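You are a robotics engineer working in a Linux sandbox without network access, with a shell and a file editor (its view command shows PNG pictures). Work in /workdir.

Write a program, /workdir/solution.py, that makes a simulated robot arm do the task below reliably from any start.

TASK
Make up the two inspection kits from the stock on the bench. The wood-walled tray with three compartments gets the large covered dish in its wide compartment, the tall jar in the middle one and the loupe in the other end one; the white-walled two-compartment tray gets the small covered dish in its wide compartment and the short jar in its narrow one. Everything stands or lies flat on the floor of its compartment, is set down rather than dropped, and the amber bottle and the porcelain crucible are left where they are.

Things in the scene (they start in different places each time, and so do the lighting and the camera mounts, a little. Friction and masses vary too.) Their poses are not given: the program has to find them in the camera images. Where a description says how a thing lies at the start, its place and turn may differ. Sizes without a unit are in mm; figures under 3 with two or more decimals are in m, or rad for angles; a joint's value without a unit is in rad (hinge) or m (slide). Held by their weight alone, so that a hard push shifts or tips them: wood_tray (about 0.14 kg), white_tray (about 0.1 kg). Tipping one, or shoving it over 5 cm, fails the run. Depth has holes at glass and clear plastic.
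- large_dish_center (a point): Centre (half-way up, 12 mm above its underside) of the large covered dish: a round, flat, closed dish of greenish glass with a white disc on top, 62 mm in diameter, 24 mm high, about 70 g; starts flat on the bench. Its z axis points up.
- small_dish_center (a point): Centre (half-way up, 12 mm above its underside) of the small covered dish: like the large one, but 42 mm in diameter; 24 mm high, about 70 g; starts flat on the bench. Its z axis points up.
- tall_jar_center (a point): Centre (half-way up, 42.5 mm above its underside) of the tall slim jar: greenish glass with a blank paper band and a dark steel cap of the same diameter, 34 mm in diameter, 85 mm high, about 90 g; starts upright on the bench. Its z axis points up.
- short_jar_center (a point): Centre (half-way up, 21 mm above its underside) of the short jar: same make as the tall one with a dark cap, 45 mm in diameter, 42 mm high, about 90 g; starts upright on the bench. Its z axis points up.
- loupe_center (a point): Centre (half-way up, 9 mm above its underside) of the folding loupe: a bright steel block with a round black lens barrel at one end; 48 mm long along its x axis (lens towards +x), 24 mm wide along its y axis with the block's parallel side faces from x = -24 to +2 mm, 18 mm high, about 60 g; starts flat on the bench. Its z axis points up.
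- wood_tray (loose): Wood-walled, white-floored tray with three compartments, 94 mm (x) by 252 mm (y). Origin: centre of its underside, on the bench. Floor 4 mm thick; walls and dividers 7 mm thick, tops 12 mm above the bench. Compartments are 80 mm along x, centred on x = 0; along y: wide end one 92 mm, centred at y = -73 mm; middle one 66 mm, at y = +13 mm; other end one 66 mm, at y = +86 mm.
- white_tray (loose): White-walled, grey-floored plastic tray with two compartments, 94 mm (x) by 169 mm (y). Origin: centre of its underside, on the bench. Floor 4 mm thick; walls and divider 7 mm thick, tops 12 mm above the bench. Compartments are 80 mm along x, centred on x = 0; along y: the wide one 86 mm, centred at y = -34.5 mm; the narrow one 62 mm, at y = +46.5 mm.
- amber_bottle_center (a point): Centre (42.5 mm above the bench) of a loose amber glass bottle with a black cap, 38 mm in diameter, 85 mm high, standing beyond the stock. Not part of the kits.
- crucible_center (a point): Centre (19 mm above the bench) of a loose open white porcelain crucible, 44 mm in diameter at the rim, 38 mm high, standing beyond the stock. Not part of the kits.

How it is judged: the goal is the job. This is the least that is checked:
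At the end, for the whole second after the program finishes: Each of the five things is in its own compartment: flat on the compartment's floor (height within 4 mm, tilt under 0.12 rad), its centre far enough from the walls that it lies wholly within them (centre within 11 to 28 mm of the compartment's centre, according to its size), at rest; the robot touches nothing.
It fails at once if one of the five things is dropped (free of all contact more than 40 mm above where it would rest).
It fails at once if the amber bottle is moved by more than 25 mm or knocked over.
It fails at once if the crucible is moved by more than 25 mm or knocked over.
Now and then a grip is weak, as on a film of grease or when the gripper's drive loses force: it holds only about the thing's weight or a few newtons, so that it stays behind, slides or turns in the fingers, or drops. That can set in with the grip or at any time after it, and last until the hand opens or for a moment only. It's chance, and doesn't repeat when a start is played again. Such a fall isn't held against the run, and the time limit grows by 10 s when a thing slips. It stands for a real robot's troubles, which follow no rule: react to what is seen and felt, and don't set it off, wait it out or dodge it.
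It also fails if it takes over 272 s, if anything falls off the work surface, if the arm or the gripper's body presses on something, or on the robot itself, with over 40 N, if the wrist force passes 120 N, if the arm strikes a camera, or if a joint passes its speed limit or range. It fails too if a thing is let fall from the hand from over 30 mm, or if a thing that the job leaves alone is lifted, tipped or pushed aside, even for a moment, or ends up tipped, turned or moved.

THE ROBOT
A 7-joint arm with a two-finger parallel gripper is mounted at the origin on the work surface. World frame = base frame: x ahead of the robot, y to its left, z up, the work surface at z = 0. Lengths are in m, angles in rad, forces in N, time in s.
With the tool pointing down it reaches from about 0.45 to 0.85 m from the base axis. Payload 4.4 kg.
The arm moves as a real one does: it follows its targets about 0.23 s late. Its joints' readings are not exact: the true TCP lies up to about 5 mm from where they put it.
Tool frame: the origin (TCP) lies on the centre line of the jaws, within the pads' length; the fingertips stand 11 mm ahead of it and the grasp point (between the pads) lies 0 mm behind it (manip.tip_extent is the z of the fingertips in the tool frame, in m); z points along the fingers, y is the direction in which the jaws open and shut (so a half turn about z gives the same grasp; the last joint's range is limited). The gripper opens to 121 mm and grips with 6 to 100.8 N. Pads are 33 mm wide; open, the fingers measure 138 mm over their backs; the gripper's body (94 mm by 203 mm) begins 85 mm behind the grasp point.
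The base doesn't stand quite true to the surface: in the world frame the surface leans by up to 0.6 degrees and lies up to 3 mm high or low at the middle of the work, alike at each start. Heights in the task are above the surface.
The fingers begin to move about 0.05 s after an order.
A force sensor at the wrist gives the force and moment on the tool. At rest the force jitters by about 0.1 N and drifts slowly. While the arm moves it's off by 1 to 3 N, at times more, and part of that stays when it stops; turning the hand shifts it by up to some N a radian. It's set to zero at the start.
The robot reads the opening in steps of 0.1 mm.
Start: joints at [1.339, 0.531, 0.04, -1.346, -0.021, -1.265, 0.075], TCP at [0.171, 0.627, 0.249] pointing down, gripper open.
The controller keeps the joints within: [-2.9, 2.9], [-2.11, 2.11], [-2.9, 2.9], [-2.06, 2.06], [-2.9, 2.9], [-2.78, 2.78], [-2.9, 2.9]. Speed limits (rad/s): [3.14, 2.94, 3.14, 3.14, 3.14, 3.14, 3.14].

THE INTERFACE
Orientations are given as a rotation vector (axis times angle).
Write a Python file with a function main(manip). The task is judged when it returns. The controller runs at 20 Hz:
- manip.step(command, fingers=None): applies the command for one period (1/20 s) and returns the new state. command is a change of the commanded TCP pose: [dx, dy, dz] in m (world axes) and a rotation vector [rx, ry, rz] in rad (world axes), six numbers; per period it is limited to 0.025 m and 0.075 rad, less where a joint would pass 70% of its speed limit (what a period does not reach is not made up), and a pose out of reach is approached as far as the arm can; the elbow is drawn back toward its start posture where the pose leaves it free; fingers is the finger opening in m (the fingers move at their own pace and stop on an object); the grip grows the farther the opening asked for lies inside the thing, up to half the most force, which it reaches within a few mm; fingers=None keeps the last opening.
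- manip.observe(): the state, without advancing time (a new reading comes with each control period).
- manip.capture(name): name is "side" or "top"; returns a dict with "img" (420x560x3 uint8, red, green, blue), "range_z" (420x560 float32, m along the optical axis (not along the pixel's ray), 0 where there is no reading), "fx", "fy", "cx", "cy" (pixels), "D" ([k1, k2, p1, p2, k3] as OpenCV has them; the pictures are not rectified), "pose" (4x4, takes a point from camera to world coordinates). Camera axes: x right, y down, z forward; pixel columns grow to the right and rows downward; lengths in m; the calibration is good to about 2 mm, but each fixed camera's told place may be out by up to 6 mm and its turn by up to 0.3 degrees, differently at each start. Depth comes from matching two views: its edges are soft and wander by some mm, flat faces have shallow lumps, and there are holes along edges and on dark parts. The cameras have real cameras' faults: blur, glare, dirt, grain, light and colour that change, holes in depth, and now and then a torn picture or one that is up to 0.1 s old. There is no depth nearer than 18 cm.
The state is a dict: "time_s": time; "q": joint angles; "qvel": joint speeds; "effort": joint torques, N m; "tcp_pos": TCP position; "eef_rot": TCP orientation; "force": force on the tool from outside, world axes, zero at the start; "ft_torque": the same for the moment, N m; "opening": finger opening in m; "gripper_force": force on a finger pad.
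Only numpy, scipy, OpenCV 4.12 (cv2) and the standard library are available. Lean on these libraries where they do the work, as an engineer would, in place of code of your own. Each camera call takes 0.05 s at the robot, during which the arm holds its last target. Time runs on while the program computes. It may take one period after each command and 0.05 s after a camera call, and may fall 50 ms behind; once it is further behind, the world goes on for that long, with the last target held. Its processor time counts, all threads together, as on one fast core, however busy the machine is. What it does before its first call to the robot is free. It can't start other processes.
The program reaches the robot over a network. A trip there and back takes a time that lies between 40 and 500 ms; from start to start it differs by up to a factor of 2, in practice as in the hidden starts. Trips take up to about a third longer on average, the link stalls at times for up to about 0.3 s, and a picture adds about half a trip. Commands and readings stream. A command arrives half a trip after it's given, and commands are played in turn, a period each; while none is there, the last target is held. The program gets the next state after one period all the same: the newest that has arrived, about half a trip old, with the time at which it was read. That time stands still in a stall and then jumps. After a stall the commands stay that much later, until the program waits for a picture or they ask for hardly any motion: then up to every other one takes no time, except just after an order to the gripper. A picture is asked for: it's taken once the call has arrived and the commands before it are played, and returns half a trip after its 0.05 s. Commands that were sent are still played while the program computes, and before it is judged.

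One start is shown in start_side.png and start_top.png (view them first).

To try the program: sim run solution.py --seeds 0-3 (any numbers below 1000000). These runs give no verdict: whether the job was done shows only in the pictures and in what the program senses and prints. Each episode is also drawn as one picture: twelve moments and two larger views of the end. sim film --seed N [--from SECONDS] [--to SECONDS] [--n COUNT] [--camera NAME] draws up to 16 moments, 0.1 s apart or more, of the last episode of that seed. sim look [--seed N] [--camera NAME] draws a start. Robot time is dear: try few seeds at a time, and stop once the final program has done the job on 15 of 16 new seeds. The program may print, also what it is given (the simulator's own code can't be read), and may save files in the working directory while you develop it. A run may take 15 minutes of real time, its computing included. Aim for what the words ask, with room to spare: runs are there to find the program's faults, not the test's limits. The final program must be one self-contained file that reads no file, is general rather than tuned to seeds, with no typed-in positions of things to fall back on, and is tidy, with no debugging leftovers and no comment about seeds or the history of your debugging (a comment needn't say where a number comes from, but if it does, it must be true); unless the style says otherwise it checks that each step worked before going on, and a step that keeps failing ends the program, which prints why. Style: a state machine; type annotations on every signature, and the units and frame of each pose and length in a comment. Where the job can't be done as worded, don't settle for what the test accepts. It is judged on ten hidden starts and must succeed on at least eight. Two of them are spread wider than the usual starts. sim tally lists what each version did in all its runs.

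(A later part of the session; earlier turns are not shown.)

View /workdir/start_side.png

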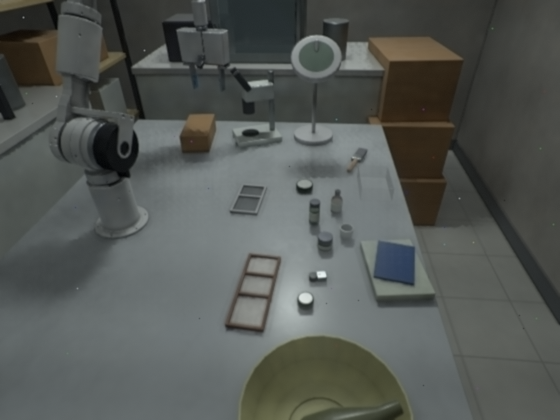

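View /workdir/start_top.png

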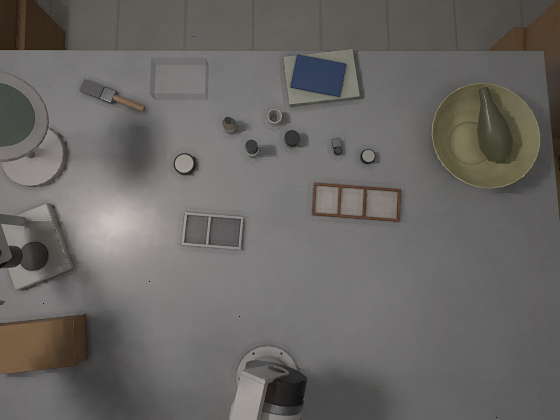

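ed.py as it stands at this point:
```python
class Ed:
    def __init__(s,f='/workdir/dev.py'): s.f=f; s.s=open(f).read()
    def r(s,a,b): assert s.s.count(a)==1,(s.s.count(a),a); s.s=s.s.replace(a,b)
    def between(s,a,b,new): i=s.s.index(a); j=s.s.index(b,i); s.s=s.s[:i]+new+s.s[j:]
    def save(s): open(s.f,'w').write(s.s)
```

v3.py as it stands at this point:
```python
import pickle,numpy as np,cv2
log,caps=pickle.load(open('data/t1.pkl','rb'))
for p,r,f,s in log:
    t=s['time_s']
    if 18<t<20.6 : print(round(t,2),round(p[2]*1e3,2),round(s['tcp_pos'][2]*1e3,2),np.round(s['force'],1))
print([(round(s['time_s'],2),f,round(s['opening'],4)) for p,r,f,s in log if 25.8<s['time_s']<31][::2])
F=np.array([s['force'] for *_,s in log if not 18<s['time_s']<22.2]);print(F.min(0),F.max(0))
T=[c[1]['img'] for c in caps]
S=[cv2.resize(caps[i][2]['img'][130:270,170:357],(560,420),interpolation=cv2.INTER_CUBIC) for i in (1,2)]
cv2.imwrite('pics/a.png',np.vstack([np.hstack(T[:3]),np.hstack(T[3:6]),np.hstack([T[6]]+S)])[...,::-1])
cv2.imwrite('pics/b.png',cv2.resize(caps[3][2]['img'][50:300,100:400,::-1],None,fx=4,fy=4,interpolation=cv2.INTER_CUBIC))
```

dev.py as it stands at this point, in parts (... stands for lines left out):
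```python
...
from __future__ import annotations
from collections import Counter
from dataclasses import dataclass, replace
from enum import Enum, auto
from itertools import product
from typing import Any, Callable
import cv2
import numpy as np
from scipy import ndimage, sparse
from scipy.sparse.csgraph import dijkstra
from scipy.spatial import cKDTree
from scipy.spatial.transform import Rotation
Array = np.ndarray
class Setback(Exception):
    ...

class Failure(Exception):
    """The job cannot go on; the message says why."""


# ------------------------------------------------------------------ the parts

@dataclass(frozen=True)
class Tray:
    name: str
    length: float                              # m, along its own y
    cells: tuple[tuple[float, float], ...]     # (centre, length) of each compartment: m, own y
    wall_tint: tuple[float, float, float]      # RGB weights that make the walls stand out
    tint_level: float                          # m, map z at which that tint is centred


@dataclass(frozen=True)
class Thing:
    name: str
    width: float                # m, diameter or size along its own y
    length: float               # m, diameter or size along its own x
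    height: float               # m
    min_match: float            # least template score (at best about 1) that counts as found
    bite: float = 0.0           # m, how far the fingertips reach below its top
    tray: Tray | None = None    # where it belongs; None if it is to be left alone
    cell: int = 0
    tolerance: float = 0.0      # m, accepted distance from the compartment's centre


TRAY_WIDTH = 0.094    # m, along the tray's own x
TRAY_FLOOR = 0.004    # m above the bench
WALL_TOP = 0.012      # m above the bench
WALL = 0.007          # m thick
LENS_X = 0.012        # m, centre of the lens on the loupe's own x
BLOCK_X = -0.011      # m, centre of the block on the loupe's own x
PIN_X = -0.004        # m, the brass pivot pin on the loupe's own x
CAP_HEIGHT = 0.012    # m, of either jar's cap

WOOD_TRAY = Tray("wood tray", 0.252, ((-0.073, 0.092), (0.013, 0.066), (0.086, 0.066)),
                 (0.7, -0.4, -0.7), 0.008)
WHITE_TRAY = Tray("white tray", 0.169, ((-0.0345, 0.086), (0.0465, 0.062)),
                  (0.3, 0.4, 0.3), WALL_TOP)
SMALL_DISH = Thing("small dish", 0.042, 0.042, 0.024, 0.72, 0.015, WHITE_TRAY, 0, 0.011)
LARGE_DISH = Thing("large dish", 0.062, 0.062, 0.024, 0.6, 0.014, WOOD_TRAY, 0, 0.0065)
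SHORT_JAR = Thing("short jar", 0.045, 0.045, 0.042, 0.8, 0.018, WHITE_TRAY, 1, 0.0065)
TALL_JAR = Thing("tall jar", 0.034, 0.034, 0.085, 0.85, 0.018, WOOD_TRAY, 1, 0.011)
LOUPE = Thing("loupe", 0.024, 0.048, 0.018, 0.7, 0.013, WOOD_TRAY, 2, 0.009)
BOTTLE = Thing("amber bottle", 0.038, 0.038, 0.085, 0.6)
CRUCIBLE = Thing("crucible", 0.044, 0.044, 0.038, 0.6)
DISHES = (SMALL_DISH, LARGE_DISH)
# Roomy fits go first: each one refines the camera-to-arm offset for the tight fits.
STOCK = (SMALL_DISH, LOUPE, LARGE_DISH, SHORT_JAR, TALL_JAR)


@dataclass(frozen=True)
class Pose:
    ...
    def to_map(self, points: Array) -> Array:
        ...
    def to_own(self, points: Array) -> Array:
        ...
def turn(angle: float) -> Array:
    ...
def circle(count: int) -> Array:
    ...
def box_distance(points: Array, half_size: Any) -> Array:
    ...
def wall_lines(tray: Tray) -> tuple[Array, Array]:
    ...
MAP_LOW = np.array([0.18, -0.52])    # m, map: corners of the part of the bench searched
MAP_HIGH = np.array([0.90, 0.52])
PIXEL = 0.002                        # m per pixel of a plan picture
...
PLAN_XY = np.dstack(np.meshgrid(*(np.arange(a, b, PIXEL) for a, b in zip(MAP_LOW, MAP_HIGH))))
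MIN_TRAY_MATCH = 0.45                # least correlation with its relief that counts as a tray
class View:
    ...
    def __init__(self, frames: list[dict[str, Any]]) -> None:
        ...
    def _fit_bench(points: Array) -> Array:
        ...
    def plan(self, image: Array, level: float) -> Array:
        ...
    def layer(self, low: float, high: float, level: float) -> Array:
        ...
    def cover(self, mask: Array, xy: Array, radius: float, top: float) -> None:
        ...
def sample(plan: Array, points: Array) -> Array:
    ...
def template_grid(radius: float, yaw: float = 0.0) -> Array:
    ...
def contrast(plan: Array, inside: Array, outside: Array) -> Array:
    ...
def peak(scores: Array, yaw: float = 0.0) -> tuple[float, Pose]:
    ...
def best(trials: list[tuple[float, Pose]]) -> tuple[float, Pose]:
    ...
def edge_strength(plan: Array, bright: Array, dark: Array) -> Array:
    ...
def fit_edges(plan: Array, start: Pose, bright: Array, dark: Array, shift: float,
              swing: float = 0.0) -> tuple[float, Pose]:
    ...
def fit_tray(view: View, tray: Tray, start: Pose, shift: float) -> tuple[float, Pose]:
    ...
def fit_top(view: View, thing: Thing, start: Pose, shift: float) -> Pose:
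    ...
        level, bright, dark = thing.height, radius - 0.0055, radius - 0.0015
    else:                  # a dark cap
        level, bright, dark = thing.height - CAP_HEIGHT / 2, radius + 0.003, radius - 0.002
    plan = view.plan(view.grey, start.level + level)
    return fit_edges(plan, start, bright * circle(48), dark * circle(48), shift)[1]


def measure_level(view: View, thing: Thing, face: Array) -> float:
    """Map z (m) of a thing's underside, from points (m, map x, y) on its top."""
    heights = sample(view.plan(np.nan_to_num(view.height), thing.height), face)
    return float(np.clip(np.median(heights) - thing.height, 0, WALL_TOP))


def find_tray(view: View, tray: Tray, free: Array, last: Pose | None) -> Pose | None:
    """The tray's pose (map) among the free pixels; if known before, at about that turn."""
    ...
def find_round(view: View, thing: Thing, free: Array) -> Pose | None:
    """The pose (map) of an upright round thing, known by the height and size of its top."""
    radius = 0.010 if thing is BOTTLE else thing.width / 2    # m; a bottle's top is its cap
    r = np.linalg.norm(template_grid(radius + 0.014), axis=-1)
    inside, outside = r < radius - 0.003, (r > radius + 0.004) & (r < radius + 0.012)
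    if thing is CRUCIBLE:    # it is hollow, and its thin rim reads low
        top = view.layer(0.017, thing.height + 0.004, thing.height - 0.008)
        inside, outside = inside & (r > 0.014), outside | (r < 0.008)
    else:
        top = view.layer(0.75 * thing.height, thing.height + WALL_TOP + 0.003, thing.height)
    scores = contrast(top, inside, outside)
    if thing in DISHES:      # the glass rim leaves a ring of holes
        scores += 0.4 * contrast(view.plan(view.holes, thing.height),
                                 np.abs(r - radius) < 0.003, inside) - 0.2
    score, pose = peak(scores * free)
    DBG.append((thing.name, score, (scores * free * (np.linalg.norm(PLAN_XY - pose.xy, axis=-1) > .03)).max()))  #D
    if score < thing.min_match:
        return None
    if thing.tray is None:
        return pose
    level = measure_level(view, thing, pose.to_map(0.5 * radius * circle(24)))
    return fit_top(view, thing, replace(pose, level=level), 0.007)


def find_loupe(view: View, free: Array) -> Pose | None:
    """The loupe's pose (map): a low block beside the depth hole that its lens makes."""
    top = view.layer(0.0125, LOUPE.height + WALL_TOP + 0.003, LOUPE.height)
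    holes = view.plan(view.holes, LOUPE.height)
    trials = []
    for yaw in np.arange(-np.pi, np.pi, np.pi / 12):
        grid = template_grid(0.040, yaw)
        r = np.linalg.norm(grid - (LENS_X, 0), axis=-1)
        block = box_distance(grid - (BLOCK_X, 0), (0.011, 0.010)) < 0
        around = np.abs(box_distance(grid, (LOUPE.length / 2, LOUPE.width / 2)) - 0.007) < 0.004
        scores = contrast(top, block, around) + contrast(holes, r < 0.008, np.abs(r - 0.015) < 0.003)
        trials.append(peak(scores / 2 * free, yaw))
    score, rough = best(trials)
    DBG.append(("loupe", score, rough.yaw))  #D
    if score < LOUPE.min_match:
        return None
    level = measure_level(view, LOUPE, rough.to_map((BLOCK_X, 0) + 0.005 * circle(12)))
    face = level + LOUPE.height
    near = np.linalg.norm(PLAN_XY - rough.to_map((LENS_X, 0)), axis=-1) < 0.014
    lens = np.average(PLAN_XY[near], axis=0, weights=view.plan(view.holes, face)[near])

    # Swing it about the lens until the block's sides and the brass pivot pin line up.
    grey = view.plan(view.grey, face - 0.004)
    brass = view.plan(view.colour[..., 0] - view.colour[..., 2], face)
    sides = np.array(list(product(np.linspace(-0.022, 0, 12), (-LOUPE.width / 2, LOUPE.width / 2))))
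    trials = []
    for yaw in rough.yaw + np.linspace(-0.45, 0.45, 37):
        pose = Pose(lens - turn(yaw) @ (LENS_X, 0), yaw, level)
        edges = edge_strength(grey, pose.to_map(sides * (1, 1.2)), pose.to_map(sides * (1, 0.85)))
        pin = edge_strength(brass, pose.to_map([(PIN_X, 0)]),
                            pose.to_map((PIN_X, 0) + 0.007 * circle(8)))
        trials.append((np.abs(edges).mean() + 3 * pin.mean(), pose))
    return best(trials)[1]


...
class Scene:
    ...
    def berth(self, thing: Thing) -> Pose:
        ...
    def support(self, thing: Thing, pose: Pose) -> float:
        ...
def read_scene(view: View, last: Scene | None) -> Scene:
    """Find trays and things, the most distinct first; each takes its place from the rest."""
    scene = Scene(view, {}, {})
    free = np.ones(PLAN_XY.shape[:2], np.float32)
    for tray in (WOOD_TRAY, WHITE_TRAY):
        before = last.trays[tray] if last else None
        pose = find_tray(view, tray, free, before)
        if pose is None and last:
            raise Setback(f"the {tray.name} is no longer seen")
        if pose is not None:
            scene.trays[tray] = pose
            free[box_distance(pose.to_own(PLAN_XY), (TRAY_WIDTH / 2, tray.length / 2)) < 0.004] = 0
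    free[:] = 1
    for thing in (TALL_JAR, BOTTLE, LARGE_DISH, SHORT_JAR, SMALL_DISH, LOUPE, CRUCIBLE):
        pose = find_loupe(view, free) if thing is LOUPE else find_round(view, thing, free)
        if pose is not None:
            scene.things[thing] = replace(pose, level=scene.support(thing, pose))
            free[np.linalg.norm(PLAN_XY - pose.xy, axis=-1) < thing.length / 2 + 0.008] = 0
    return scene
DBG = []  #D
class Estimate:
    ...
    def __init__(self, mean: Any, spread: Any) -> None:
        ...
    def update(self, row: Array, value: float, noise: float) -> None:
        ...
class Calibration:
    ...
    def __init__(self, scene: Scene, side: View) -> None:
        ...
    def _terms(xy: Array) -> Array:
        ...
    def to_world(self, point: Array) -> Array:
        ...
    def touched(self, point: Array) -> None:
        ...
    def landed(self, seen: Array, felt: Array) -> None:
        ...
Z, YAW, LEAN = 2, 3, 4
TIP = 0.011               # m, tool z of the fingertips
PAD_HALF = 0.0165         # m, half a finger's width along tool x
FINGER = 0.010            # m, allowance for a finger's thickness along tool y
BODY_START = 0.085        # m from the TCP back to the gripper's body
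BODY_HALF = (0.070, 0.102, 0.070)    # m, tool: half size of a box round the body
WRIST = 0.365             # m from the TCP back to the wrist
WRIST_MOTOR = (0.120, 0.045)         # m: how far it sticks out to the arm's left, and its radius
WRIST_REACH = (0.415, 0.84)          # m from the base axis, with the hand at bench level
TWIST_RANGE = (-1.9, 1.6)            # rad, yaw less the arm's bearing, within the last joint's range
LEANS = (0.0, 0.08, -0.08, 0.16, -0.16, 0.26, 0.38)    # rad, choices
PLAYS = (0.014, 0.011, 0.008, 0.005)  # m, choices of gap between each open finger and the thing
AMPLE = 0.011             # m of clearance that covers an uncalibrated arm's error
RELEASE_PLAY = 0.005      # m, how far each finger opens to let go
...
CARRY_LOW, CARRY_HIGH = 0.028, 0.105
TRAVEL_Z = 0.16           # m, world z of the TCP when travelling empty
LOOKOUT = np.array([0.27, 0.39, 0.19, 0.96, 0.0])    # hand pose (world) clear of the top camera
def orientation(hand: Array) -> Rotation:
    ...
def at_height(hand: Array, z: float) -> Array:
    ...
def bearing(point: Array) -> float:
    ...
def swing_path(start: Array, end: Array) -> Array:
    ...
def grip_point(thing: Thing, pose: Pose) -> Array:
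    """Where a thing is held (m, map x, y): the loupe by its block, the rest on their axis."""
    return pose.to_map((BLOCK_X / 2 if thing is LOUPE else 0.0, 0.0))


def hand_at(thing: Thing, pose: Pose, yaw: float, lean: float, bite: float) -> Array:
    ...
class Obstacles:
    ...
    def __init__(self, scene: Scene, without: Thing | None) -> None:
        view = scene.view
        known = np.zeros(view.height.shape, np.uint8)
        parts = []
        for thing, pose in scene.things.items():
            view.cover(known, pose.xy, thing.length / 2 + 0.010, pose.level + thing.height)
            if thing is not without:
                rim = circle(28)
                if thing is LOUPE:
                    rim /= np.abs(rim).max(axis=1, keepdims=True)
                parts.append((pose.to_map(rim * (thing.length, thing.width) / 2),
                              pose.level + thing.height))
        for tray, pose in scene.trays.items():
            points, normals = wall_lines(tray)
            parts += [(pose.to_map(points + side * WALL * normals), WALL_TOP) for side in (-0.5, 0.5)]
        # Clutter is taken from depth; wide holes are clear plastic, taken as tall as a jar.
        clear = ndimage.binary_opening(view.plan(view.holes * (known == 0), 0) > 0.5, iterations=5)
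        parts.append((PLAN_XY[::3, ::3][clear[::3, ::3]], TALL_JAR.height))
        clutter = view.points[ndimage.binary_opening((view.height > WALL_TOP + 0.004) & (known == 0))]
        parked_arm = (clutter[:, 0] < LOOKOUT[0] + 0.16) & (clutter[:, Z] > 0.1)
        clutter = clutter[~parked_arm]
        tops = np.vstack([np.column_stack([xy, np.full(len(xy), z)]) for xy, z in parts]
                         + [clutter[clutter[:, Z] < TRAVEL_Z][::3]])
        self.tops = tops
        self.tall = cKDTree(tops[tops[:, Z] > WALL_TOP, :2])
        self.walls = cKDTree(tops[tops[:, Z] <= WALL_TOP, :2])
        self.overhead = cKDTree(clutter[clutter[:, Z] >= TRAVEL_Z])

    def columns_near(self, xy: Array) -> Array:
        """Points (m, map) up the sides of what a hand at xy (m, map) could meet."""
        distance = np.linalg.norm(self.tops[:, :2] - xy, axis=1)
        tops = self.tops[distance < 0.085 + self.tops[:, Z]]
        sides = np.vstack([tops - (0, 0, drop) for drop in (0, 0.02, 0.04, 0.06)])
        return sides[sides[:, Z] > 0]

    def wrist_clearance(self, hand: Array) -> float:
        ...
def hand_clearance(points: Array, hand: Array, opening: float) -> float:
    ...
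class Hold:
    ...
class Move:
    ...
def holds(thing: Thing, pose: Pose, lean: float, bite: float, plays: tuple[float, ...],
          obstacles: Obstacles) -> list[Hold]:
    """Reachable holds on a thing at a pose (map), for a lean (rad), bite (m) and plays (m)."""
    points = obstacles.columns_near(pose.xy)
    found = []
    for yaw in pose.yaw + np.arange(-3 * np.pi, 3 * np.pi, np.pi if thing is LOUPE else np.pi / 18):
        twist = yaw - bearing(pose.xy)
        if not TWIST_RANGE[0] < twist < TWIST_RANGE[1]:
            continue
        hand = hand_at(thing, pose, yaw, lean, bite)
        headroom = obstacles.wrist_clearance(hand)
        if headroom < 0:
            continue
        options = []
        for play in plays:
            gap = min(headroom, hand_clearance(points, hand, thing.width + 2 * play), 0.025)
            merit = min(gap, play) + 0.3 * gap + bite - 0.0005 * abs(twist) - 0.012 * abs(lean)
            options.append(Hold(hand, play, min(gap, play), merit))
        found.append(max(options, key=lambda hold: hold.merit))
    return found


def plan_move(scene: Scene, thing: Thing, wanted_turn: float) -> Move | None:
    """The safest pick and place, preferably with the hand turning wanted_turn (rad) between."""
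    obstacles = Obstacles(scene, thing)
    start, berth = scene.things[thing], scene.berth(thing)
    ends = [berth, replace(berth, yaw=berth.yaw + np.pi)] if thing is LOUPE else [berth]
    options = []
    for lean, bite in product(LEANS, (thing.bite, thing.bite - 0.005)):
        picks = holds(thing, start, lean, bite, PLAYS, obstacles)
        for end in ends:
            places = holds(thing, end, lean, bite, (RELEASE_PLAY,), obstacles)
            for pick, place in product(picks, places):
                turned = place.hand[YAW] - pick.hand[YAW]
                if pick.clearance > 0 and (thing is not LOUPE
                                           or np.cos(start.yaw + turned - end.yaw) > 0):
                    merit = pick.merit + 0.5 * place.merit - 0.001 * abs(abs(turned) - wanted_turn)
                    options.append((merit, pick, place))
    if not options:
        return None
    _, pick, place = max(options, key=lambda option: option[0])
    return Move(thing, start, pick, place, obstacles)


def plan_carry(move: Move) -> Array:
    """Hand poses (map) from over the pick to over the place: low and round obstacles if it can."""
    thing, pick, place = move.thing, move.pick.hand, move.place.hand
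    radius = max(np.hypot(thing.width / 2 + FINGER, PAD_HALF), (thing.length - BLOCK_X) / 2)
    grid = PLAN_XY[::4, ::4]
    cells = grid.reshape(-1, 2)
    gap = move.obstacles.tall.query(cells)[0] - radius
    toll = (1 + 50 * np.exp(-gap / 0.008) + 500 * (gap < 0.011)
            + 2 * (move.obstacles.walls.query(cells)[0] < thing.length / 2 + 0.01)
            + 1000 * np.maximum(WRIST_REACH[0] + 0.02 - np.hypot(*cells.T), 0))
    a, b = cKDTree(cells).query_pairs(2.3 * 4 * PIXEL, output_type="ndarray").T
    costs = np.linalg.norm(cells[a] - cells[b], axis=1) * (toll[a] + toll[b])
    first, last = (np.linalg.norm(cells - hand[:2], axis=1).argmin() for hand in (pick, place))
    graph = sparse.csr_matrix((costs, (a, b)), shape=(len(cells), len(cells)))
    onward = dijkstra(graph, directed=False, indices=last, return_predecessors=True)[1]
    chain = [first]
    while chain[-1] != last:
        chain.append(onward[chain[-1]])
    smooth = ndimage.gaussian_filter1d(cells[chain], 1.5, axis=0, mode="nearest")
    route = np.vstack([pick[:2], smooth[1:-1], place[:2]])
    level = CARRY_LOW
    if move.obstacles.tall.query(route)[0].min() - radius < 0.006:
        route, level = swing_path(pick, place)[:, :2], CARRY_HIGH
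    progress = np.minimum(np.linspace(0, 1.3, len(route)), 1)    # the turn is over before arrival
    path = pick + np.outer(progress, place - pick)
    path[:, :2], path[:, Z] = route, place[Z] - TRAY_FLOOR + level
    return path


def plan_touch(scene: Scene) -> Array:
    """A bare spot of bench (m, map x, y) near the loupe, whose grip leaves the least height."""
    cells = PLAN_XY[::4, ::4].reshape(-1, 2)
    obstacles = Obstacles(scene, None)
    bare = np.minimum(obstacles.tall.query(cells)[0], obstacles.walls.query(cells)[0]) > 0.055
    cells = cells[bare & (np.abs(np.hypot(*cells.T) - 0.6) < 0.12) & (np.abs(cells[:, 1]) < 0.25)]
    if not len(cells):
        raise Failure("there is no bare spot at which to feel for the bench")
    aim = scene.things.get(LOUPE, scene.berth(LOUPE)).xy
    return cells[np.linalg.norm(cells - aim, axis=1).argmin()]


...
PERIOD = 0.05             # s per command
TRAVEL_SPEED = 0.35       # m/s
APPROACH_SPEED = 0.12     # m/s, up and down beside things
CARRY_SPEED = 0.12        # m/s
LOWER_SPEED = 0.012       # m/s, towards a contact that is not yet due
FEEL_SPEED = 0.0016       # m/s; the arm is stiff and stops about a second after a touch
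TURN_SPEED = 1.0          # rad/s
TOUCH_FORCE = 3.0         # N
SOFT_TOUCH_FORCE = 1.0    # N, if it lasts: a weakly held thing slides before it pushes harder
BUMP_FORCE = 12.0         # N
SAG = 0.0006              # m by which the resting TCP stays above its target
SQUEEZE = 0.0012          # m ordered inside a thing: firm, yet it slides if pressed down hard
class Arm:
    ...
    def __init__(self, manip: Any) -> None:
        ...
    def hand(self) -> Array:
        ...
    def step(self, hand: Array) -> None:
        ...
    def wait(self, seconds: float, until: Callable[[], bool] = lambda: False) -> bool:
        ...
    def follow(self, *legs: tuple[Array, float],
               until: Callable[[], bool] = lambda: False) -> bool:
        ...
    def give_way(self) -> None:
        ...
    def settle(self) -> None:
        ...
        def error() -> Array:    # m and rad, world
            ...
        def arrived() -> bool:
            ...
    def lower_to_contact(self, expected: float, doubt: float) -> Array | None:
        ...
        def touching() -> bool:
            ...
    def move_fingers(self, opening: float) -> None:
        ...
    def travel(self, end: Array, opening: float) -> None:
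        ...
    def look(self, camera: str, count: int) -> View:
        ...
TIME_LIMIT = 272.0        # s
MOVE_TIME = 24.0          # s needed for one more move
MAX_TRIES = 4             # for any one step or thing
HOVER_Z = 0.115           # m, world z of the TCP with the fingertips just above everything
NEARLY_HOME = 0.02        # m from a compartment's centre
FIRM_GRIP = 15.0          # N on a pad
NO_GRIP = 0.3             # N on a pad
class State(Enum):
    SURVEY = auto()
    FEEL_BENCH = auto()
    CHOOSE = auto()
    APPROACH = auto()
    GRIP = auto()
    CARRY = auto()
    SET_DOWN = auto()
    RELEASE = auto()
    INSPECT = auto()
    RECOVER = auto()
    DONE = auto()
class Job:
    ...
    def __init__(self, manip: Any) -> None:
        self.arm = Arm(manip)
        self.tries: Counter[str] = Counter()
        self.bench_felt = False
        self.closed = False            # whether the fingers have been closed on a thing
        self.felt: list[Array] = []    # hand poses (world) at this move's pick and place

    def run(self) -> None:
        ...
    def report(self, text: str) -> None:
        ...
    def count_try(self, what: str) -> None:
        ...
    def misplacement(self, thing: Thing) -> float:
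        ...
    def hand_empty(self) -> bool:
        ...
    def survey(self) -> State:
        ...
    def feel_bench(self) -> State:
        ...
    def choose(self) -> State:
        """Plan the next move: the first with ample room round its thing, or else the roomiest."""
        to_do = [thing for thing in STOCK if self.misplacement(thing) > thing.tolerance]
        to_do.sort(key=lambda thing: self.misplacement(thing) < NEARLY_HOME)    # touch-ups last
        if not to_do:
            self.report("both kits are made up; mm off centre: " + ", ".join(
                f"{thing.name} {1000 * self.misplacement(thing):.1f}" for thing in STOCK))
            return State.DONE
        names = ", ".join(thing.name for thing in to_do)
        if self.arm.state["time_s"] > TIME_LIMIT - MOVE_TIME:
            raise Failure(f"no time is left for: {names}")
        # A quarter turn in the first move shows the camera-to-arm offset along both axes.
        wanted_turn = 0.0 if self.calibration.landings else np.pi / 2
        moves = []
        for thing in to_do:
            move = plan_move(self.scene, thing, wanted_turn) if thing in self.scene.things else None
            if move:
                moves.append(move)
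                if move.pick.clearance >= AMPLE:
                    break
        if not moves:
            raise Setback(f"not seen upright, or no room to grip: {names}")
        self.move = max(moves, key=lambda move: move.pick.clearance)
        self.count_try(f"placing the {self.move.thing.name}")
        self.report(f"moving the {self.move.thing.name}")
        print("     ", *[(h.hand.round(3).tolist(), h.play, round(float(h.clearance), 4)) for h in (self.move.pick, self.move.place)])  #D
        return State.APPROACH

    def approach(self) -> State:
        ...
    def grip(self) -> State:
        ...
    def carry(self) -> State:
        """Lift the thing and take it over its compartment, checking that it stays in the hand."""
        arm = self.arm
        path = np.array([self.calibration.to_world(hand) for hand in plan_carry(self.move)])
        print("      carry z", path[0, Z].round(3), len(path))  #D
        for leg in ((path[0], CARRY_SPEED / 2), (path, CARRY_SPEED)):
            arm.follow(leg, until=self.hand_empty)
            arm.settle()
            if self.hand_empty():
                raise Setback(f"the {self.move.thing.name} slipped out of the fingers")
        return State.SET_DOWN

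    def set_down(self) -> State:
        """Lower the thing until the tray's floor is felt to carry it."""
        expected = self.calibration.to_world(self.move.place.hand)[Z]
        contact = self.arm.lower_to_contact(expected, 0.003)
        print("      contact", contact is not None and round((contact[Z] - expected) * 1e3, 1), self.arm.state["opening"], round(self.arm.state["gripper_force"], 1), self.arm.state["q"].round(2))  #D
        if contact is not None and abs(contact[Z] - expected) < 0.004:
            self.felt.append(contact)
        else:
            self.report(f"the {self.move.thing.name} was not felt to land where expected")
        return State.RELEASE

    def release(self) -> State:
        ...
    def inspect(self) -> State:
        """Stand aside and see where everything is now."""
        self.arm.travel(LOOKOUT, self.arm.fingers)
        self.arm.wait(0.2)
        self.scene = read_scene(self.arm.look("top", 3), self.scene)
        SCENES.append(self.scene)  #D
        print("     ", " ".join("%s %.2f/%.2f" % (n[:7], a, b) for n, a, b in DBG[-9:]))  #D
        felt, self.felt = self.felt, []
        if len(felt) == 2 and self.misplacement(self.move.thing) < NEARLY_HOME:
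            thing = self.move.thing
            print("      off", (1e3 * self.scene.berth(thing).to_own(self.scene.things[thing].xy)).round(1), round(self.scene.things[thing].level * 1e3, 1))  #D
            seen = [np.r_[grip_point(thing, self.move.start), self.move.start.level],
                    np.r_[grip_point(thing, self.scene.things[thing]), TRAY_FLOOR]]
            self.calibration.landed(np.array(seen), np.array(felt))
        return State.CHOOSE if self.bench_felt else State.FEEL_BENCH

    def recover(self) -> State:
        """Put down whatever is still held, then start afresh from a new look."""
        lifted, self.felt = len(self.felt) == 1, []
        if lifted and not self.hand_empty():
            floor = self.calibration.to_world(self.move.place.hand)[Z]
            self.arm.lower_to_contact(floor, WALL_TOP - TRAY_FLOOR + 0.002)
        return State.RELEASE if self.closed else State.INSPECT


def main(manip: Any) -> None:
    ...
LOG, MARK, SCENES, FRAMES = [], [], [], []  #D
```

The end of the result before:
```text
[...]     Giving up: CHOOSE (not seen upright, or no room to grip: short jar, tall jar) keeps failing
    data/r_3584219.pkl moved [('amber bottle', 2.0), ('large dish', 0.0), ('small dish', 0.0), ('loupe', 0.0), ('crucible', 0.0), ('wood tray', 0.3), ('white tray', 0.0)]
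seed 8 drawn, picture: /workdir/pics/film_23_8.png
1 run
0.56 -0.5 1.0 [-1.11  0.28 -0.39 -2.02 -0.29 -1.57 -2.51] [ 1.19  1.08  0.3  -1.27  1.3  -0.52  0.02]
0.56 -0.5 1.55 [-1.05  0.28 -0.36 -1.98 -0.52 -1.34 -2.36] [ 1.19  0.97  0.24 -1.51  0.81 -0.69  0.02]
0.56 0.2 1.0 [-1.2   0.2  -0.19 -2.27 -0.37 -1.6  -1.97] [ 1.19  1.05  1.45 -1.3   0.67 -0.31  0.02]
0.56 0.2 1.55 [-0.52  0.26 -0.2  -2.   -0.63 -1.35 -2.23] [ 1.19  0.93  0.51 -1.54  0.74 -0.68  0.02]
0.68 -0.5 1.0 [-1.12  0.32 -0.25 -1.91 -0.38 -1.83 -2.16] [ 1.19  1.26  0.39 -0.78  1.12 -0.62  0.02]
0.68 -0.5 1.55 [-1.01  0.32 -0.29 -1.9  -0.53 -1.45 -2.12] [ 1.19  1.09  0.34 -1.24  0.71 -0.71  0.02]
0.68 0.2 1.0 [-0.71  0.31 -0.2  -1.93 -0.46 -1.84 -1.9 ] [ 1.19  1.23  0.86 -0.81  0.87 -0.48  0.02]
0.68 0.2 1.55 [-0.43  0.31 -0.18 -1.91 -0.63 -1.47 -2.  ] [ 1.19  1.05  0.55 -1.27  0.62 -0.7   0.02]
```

```bash
cd /workdir; cat > v6.py <<'E'
import pickle,cv2,numpy as np,dev as S,sys
L,M,F=pickle.load(open('data/r_3584219.pkl','rb'))
pickle.dump(F,open('data/fallen1.pkl','wb'))
v=S.View(F[-1]);rows=[]
for xy in ((.35,-.19),(.39,.15)):
    c,r=((np.array(xy)-S.MAP_LOW)/S.PIXEL).astype(int);sl=np.s_[r-35:r+35,c-35:c+35]
    h=cv2.applyColorMap(np.clip(v.plan(np.nan_to_num(v.height),.035)[sl]/.06*255,0,255).astype(np.uint8),cv2.COLORMAP_TURBO)
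    o=(v.plan(v.holes,.035)[sl][...,None].repeat(3,2)*255).astype(np.uint8)
    rows.append(cv2.resize(np.hstack([np.clip(v.plan(v.colour,.035)[sl][...,::-1]*1.7,0,255).astype(np.uint8),h,o]),None,fx=6,fy=6,interpolation=0))
cv2.imwrite('pics/a.png',np.vstack(rows))
E
python3 v6.py
```

View /workdir/pics/a.png

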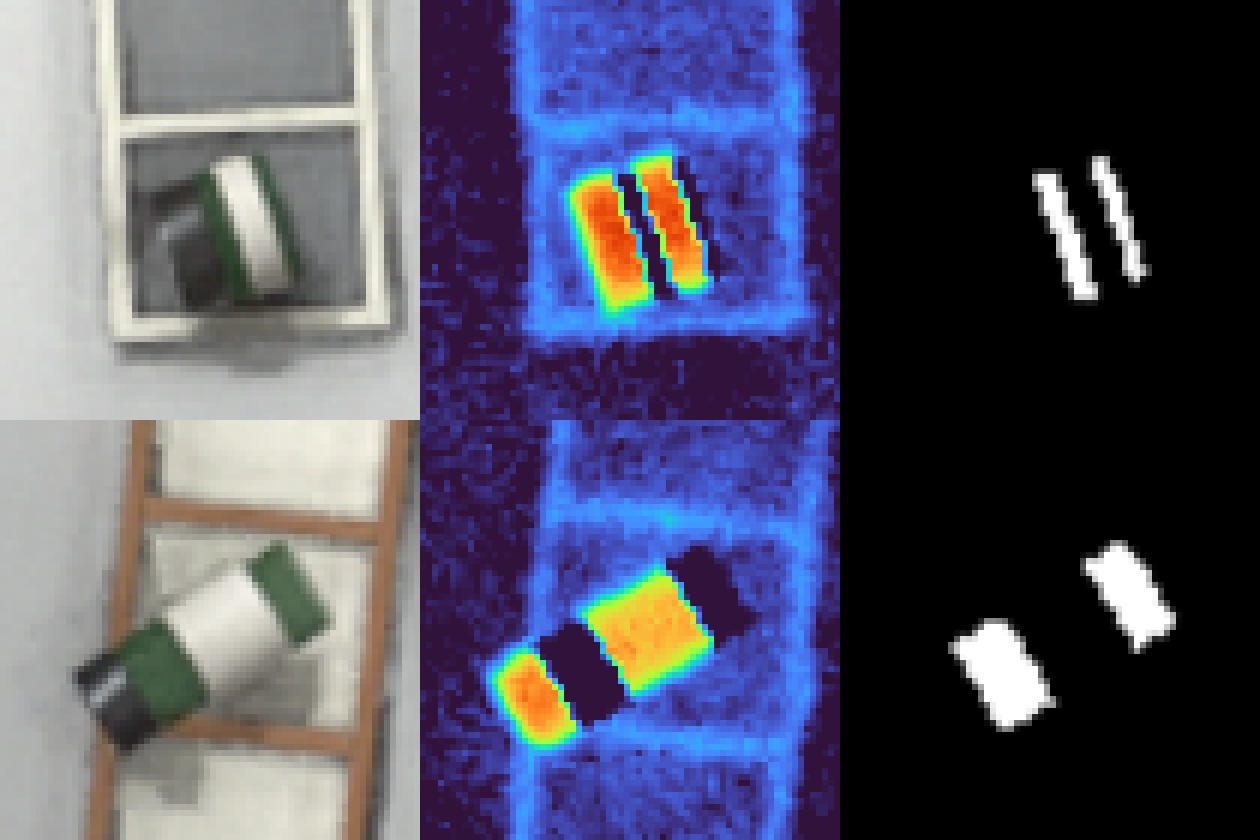

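```bash
cd /workdir; python3 - <<'E'
from ed import Ed
e=Ed()
e.r('''    tray: Tray | None = None    # where it belongs; None if it is to be left alone
    cell: int = 0
''','''    tray: Tray | None = None    # where it belongs, if anywhere
    cell: int = 0               # index of its compartment there
''')
e.r('''from the compartment's centre


TRAY_WIDTH''','''from the compartment's centre
    grip_x: float = 0.0         # m, where it is held on its own x
    glass: tuple[tuple[float, float], ...] = ()    # (centre, length) of bare glass: m, own x

    @property
    def oblong(self) -> bool:
        return self.length != self.width


TRAY_WIDTH''')
e.r("WOOD_TRAY, 2, 0.009)","WOOD_TRAY, 2, 0.009, BLOCK_X / 2)")
e.r("DISHES = (",'''# A jar on its side counts as another thing, with its own x pointing towards the cap.
FALLEN = {
    TALL_JAR: Thing("fallen tall jar", 0.034, 0.085, 0.034, 0.65, 0.029, grip_x=0.008,
                    glass=((0.0185, 0.020), (-0.0345, 0.016))),
    SHORT_JAR: Thing("fallen short jar", 0.045, 0.042, 0.045, 0.65, 0.036, grip_x=0.006,
                     glass=((0.0032, 0.0075), (-0.0178, 0.0065))),
}
DISHES = (''')
e.r('''@dataclass
class Scene''','''def find_fallen(view: View, thing: Thing, free: Array) -> Pose | None:
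    """The pose (map) of a jar on its side, known by the stripes of holes that its glass makes."""
    top = view.layer(0.6 * thing.height, thing.height + WALL_TOP + 0.006, 0.9 * thing.height)
    holes = view.plan(view.holes, 0.9 * thing.height)
    trials = []
    for yaw in np.arange(-np.pi, np.pi, np.pi / 36):
        grid = template_grid(thing.length / 2 + 0.025, yaw)
        edge = box_distance(grid, (thing.length / 2, thing.width / 2))
        body, around = edge < -0.001, np.abs(edge - 0.008) < 0.004
        glass = np.any([np.abs(grid[..., 0] - x) < size / 2 for x, size in thing.glass], axis=0)
        scores = contrast(top, body & ~glass, around) + contrast(holes, body & glass, body & ~glass)
        trials.append(peak(scores / 2 * free, yaw))
    score, pose = best(trials)
    print("     ", thing.name, round(score, 2), pose)  #D
    if score < thing.min_match:
        return None
    band = np.mean([x for x, _ in thing.glass])    # m, own x of the paper band
    return replace(pose, level=measure_level(view, thing, pose, (band, 0.0), 0.004))


@dataclass
class Scene''')
e.r('''def measure_level(view: View, thing: Thing, face: Array) -> float:
    """Map z (m) of a thing's underside, from points (m, map x, y) on its top."""
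''','''def measure_level(view: View, thing: Thing, pose: Pose, centre: tuple[float, float],
                  radius: float) -> float:
    """Map z (m) of a thing's underside, from a circle (m, own x, y) on its top."""
    face = pose.to_map(centre + radius * circle(16))
''')
e.r("measure_level(view, thing, pose.to_map(0.5 * radius * circle(24)))","measure_level(view, thing, pose, (0.0, 0.0), radius / 2)")
e.r("measure_level(view, LOUPE, rough.to_map((BLOCK_X, 0) + 0.005 * circle(12)))","measure_level(view, LOUPE, rough, (BLOCK_X, 0.0), 0.005)")
e.r('''else find_round(view, thing, free)
''','''else find_round(view, thing, free)
        if pose is None and thing in FALLEN:
            thing = FALLEN[thing]
            pose = find_fallen(view, thing, free)
''')
e.r('''    """Where a thing is held (m, map x, y): the loupe by its block, the rest on their axis."""
    return pose.to_map((BLOCK_X / 2 if thing is LOUPE else 0.0, 0.0))''','''    """Where a thing at this pose (map) is held (m, map x, y)."""
    return pose.to_map((thing.grip_x, 0.0))''')
e.r('''                if thing is LOUPE:
                    rim''','''                if thing.oblong:
                    rim''')
e.r("np.pi if thing is LOUPE else np.pi / 18","np.pi if thing.oblong else np.pi / 18")
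e.r("distance < 0.085 + self.tops[:, Z]","distance < 0.085 + 1.6 * self.tops[:, Z]")
e.between("def plan_move","    options = []\n    for lean",'''def plan_transfer(thing: Thing, start: Pose, ends: list[Pose], obstacles: Obstacles,
                  wanted_turn: float = 0.0) -> Move | None:
    """The safest move from start to one of the ends (map), turning about wanted_turn (rad)."""
''')
e.r('''                if pick.clearance > 0 and (thing is not LOUPE
                                           or np.cos(start.yaw + turned - end.yaw) > 0):''','''                right_way_round = not thing.oblong or np.cos(start.yaw + turned - end.yaw) > 0
                if pick.clearance > 0 and right_way_round:''')
e.r('''def plan_carry''','''def plan_stand_up(thing: Thing, pose: Pose, obstacles: Obstacles) -> Move | None:
    """A quarter turn about the jaws that stands a fallen jar up where it lies (map), if it can."""
    twist = (pose.yaw - bearing(pose.xy)) % (2 * np.pi)
    if abs(twist - STAND_UP_TWIST) > 0.35 or abs(np.hypot(*pose.xy) - STAND_UP_REACH) > 0.06:
        return None
    pick = hand_at(thing, pose, bearing(pose.xy) + twist, np.pi / 4, thing.bite)
    place = np.r_[pick[:2], thing.length / 2 + thing.grip_x, pick[YAW], -np.pi / 4]
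    points, play = obstacles.columns_near(pose.xy), PLAYS[0]
    gap = min(obstacles.bare_radius(pose.xy) - thing.length / 2, 0.05)
    for hand in (pick, place):
        gap = min(gap, obstacles.wrist_clearance(hand),
                  hand_clearance(points, hand, thing.width + 2 * play))
    if gap < AMPLE:
        return None
    return Move(thing, pose, Hold(pick, play, min(gap, play), gap),
                Hold(place, RELEASE_PLAY, RELEASE_PLAY, gap), obstacles)


def plan_move(scene: Scene, thing: Thing, wanted_turn: float) -> Move | None:
    """The next move that brings a thing nearer its compartment; wanted_turn is in rad."""
    if thing in scene.things:
        berth = scene.berth(thing)
        ends = [berth, replace(berth, yaw=berth.yaw + np.pi)] if thing.oblong else [berth]
        return plan_transfer(thing, scene.things[thing], ends, Obstacles(scene, thing), wanted_turn)
    fallen = FALLEN.get(thing)
    if fallen not in scene.things:
        return None
    start, obstacles = scene.things[fallen], Obstacles(scene, fallen)
    if move := plan_stand_up(fallen, start, obstacles):
        return move
    # Lay it first where it can be stood up.
    spots = [Pose(turn(angle) @ (STAND_UP_REACH + out, 0), angle + STAND_UP_TWIST)
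             for angle, out in product(np.arange(-0.5, 0.25, 0.05), (0, -0.03, 0.03))]
    moves = [move for spot in spots if (move := plan_stand_up(fallen, spot, obstacles))]
    if not moves:
        return None
    chosen = max(moves, key=lambda m: m.pick.merit - 0.01 * np.linalg.norm(m.start.xy - start.xy))
    return plan_transfer(fallen, start, [chosen.start], obstacles)


def plan_carry''')
e.r("    radius = max(np.hypot(thing.width / 2 + FINGER, PAD_HALF), (thing.length - BLOCK_X) / 2)","    radius = max(np.hypot(thing.width / 2 + FINGER, PAD_HALF),    # m, round fingers and thing\n                 np.hypot(thing.width / 2, thing.length / 2 + abs(thing.grip_x)))")
e.r("LEANS = (","STAND_UP_REACH = 0.62     # m from the base axis, and\nSTAND_UP_TWIST = 1.5      # rad from the arm's bearing, at which the joints can stand a jar up\nLEANS = (")
e.r('''    def columns_near''','''    def bare_radius(self, xy: Array) -> Array:
        """Distance (m) from points (m, map x, y) to the nearest obstacle on the bench."""
        return np.minimum(self.tall.query(xy)[0], self.walls.query(xy)[0])

    def columns_near''')
e.r('''    obstacles = Obstacles(scene, None)
    bare = np.minimum(obstacles.tall.query(cells)[0], obstacles.walls.query(cells)[0]) > 0.055
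''','''    bare = Obstacles(scene, None).bare_radius(cells) > 0.055
''')
e.r('''            move = plan_move(self.scene, thing, wanted_turn) if thing in self.scene.things else None
            if move:''','''            if move := plan_move(self.scene, thing, wanted_turn):''')
e.r('''        self.felt: list''','''        self.lifted = False            # whether that thing has been lifted and not yet set down
        self.felt: list''')
e.r('''        for leg in ((path''','''        self.lifted = True
        for leg in ((path''')
e.r("take it over its compartment,","take it over its goal,")
e.r("until the tray's floor is felt to carry it","until it is felt to rest on something")
e.r('''lower_to_contact(expected, 0.003)
''','''lower_to_contact(expected, 0.003 if self.move.thing in STOCK else 0.008)
        self.lifted = False
''')
e.r('''        lifted, self.felt = len(self.felt) == 1, []
        if lifted and not''','''        if self.lifted and not''')
e.r('''        return State.RELEASE if''','''        self.lifted, self.felt = False, []
        return State.RELEASE if''')
e.r('''        if len(felt) == 2 and self.misplacement(self.move.thing) < NEARLY_HOME:
            thing = self.move.thing
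''','''        thing = self.move.thing if len(felt) == 2 else None
        if thing in STOCK and self.misplacement(thing) < NEARLY_HOME:
''')
e.r("0.045, 0.042, 0.8, ","0.045, 0.042, 0.83, ")
e.save()
E
python3 - <<'E'
import pickle,dev as S,numpy as np,glob
F=pickle.load(open('data/fallen1.pkl','rb'))
sc=S.read_scene(S.View(F[-1]),None)
for t in S.FALLEN:
    m=S.plan_move(sc,t,0);print(m and (m.pick,m.place))
for f in glob.glob('data/g_*')[:4]:
    v=S.View(pickle.load(open(f,'rb'))['top'][:3])
    for t in S.FALLEN.values(): S.find_fallen(v,t,np.ones(S.PLAN_XY.shape[:2],np.float32))
E
(cat dev.py inj.txt; echo "DROP={'short jar':.02}") > i1.py; (cat dev.py inj.txt; echo "DROP={'tall jar':.022}") > i2.py
sim run i1.py --seeds 8 > o1.txt; sim run i2.py --seeds 9 > o2.txt; cat o1.txt o2.txt | grep -v "update\|touch\|cal \[\|wood tr 0"
```

```text
      fallen tall jar 0.88 Pose(xy=array([0.388, 0.154]), yaw=np.float64(2.6179938779914878), level=0.0)
      fallen short jar 0.81 Pose(xy=array([ 0.354, -0.182]), yaw=np.float64(2.7925268031909205), level=0.0)
(Hold(hand=array([ 0.3810718 ,  0.158     ,  0.0287362 , -0.52359878,  0.08      ]), play=0.014, clearance=np.float64(0.013070082012339435), merit=np.float64(0.03958038855608996)), Hold(hand=array([ 0.56654739, -0.16690061,  0.02228341, -1.94159265,  0.08      ]), play=0.005, clearance=0.005, merit=np.float64(0.03471920367320511)))
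(Hold(hand=array([ 0.34836184, -0.17994788,  0.03028341, -0.34906585,  0.08      ]), play=0.014, clearance=0.014, merit=np.float64(0.04925109974238593)), Hold(hand=array([ 0.56582268, -0.16876469,  0.02628341, -1.94159265,  0.08      ]), play=0.005, clearance=0.005, merit=np.float64(0.0417192036732051)))
      fallen tall jar 0.49 Pose(xy=array([ 0.48 , -0.162]), yaw=np.float64(2.2689280275926222), level=0.0)
      fallen short jar 0.47 Pose(xy=array([ 0.648, -0.192]), yaw=np.float64(-1.5707963267948983), level=0.0)
      fallen tall jar 0.49 Pose(xy=array([ 0.498, -0.1  ]), yaw=np.float64(-3.141592653589793), level=0.0)
      fallen short jar 0.45 Pose(xy=array([ 0.47 , -0.198]), yaw=np.float64(-1.5707963267948983), level=0.0)
      fallen tall jar 0.52 Pose(xy=array([0.644, 0.08 ]), yaw=np.float64(-3.141592653589793), level=0.0)
      fallen short jar 0.48 Pose(xy=array([ 0.708, -0.064]), yaw=np.float64(-0.6108652381980182), level=0.0)
      fallen tall jar 0.48 Pose(xy=array([ 0.526, -0.058]), yaw=np.float64(-3.141592653589793), level=0.0)
      fallen short jar 0.5 Pose(xy=array([0.57 , 0.346]), yaw=np.float64(1.1344640137963093), level=0.0)
seed 8: stopped at 272.01 s: out of time (272.01 s, 13.8 s of it while the program computed)
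  peaks (forces smoothed over 0.04 s; joint_speed as a share of its limit): {'wrist_N': 29.77, 'joint_speed': 0.69}
  printed:
    [ 21.5 s] moving the small dish
          ([0.575, -0.341, 0.02, -1.571, 0.0], 0.014, 0.014) ([0.354, -0.272, 0.024, -0.054, 0.0], 0.005, 0.005)
          grip 0.041412 25.3 [0.8 1.2 0.5]
          carry z 0.048 18
          contact -0.7 0.041412 25.3 [-0.37  0.59 -0.29 -2.05  0.31 -0.54 -0.82]
          off [-10.1  -6.1] 4.0
    [ 50.4 s] moving the loupe
          ([0.6, 0.192, 0.016, -1.284, 0.0], 0.014, 0.014) ([0.39, 0.223, 0.02, 0.114, 0.0], 0.005, 0.005)
          grip 0.023664 39.0 [0.6 0.9 0.1]
          carry z 0.042 19
          contact -0.1 0.023664 39.0 [ 0.78  0.59 -0.25 -2.05  0.27 -0.52  0.23]
          off [-1.  -4.7] 4.0
    [ 76.8 s] moving the large dish
          ([0.639, 0.049, 0.021, 0.175, 0.0], 0.014, 0.014) ([0.413, 0.065, 0.025, 0.114, 0.0], 0.005, 0.005)
          grip 0.061404 26.7 [ 0.3  0.7 -0.2]
          carry z 0.047 26
          contact -0.6 0.061404 26.7 [ 0.64  0.66 -0.55 -2.05  0.61 -0.59 -0.45]
          off [ 2.  -0.5] 4.0
    [104.5 s] moving the short jar
          ([0.522, 0.05, 0.036, -0.0, 0.08], 0.014, 0.014) ([0.359, -0.191, 0.04, -0.054, 0.08], 0.005, 0.005)
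          grip 0.044472 27.1 [-0.   0.1  0.4]
          carry z 0.062 25
       INJECT
    [118.3 s] CARRY: the short jar slipped out of the fingers
          fallen short jar 0.75 Pose(xy=array([ 0.346, -0.188]), yaw=np.float64(-3.141592653589793), level=0.0)
    [125.6 s] moving the fallen short jar
          ([0.34, -0.188, 0.031, 0.0, 0.16], 0.014, 0.014) ([0.583, 0.094, 0.027, -1.492, 0.16], 0.005, 0.005)
          grip 0.044472 30.0 [0.  0.2 0.3]
          carry z 0.051 26
          contact 0.9 0.044472 29.9 [ 0.11  0.68  0.04 -1.73  0.2  -0.73  1.48]
          fallen short jar 0.76 Pose(xy=array([0.58 , 0.086]), yaw=np.float64(1.6580627893946076), level=0.0)
    [158.0 s] moving the fallen short jar
          ([0.579, 0.092, 0.028, 1.658, 0.785], 0.014, 0.014) ([0.579, 0.092, 0.027, 1.658, -0.785], 0.005, 0.005)
          grip 0.044472 27.8 [0.2 0.  0.4]
          carry z 0.049 2
          contact -1.4 0.044472 27.6 [-0.42  0.85  0.33 -1.65  0.62 -1.   -2.27]
    [188.0 s] moving the short jar
          ([0.58, 0.101, 0.036, 0.175, 0.08], 0.014, 0.014) ([0.359, -0.191, 0.04, 0.12, 0.08], 0.005, 0.005)
          resync [-0.0159  0.0119  0.0012 -0.0217  0.0334 -0.0302] [ 0.26  0.62 -0.08 -1.57  0.07 -0.99 -0.05]
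          grip 0.044472 27.8 [ 0.1  0.3 -1.3]
          carry z 0.062 26
          contact -1.6 0.044472 27.8 [-0.    0.62 -0.48 -2.05  0.4  -0.64 -0.87]
          off [-0.1 -1. ] 4.0
    [219.2 s] moving the tall jar
          ([0.623, -0.232, 0.078, -0.349, 0.0], 0.014, 0.014) ([0.403, 0.151, 0.082, -0.41, 0.0], 0.005, 0.005)
          grip 0.033456 26.5 [ 0.3  0.8 -0.3]
          carry z 0.104 38
          contact -0.7 0.033456 26.6 [ 0.71  0.47 -0.33 -2.05  0.25 -0.65  0.62]
          off [ 0.5 -1. ] 4.0
    [247.3 s] moving the small dish
          ([0.344, -0.277, 0.029, -0.698, 0.0], 0.014, 0.014) ([0.354, -0.272, 0.029, -0.75, 0.0], 0.005, 0.005)
          grip 0.04131 22.2 [ 0.7  0.8 -0.4]
          carry z 0.052 3
          contact -0.7 0.04131 22.3 [-0.23  0.65 -0.47 -2.01  0.51 -0.6  -0.3 ]
    data/r_3584219.pkl moved [('amber bottle', 2.0), ('crucible', 0.0), ('wood tray', 0.0), ('white tray', 0.0)]
seed 8 drawn, picture: /workdir/pics/film_24_8.png
1 run
seed 9: stopped at 272.01 s: out of time (272.01 s, 16.18 s of it while the program computed)
  peaks (forces smoothed over 0.04 s; joint_speed as a share of its limit): {'wrist_N': 28.59, 'joint_speed': 0.49}
  printed:
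    [ 22.4 s] moving the small dish
          ([0.637, 0.189, 0.02, 0.175, 0.0], 0.014, 0.014) ([0.545, 0.093, 0.024, 1.735, 0.0], 0.005, 0.005)
          grip 0.04182 2.7 [-0.6 -0.4 -0.1]
    [ 30.7 s] GRIP: no sound grip on the small dish
    [ 37.9 s] moving the small dish
          ([0.638, 0.187, 0.02, 0.175, 0.0], 0.014, 0.014) ([0.545, 0.093, 0.024, 1.735, 0.0], 0.005, 0.005)
          grip 0.041412 25.7 [-0.3 -0.7 -0.6]
          carry z 0.046 11
          contact -0.1 0.041412 25.7 [ 0.26  0.64 -0.03 -1.86  0.03 -0.64 -1.52]
          off [-0.5  0.1] 4.0
    [ 64.5 s] moving the loupe
          ([0.704, 0.001, 0.016, -1.159, 0.0], 0.014, 0.014) ([0.42, -0.055, 0.02, 0.109, 0.0], 0.005, 0.005)
          grip 0.023766 41.0 [-1.1 -0.6 -0.5]
          carry z 0.042 67
          contact -1.2 0.023766 41.1 [ 0.36  0.69 -0.58 -2.05  0.67 -0.59 -0.8 ]
          off [-0.6  2.4] 4.0
    [ 97.2 s] moving the large dish
          ([0.537, -0.059, 0.021, -0.175, 0.0], 0.014, 0.014) ([0.432, -0.213, 0.025, -0.243, 0.0], 0.005, 0.005)
          grip 0.061404 26.9 [-0.9 -0.3 -0.3]
          carry z 0.047 16
          contact 0.6 0.061404 27.0 [-0.26  0.59 -0.17 -2.01  0.18 -0.56 -0.31]
          off [-0.5  0.9] 4.0
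    [124.4 s] moving the short jar
          ([0.573, 0.351, 0.035, 1.047, 0.0], 0.014, 0.014) ([0.532, 0.172, 0.039, 1.037, 0.0], 0.005, 0.005)
          grip 0.044472 27.9 [-0.7  0.  -1.1]
          carry z 0.06 17
          contact 0.0 0.044472 27.8 [ 0.43  0.63 -0.05 -1.83  0.05 -0.68 -0.7 ]
          off [2.5 1.9] 4.0
    [149.8 s] moving the tall jar
          ([0.517, -0.367, 0.078, -0.524, 0.0], 0.014, 0.014) ([0.423, -0.128, 0.082, -0.415, 0.0], 0.005, 0.005)
          grip 0.033456 26.5 [-0.6 -0.1  0.1]
          carry z 0.105 29
       INJECT
    [165.2 s] CARRY: the tall jar slipped out of the fingers
          fallen tall jar 0.86 Pose(xy=array([ 0.402, -0.134]), yaw=np.float64(-2.9670597283903604), level=0.0)
    [172.1 s] moving the fallen tall jar
          ([0.394, -0.135, 0.028, 0.175, 0.0], 0.011, 0.011) ([0.575, -0.234, 0.021, -2.042, 0.0], 0.005, 0.005)
          grip 0.033354 24.7 [-0.4 -0.1  0.3]
          carry z 0.121 16
          contact 3.7 0.033354 24.7 [-0.31  0.72 -0.03 -1.67  0.02 -0.75  1.7 ]
          fallen tall jar 0.86 Pose(xy=array([ 0.568, -0.24 ]), yaw=np.float64(1.1344640137963093), level=0.0)
    [210.5 s] moving the fallen tall jar
          ([0.571, -0.233, 0.024, 1.134, 0.785], 0.014, 0.014) ([0.571, -0.233, 0.05, 1.134, -0.785], 0.005, 0.005)
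          grip 0.033252 21.4 [-0.1 -0.3  0.2]
          carry z 0.073 2
          contact -1.5 0.033252 21.3 [-0.96  0.84  0.34 -1.57  0.58 -1.07 -2.21]
    [243.6 s] moving the tall jar
          ([0.575, -0.224, 0.078, -0.349, 0.0], 0.014, 0.014) ([0.423, -0.128, 0.082, -0.415, 0.0], 0.005, 0.005)
          grip 0.033456 26.5 [-0.8 -0.2  0.3]
          carry z 0.104 17
          contact -0.2 0.033456 26.5 [ 0.02  0.47 -0.31 -2.05  0.23 -0.66 -0.02]
          off [0.6 0.5] 4.0
    [270.7 s] both kits are made up; mm off centre: small dish 0.5, loupe 2.4, large dish 1.1, short jar 3.0, tall jar 0.7
    data/r_3368718.pkl moved [('amber bottle', 0.0), ('crucible', 0.0), ('wood tray', 0.2), ('white tray', 0.0)]
seed 9 drawn, picture: /workdir/pics/film_25_9.png
1 run
```

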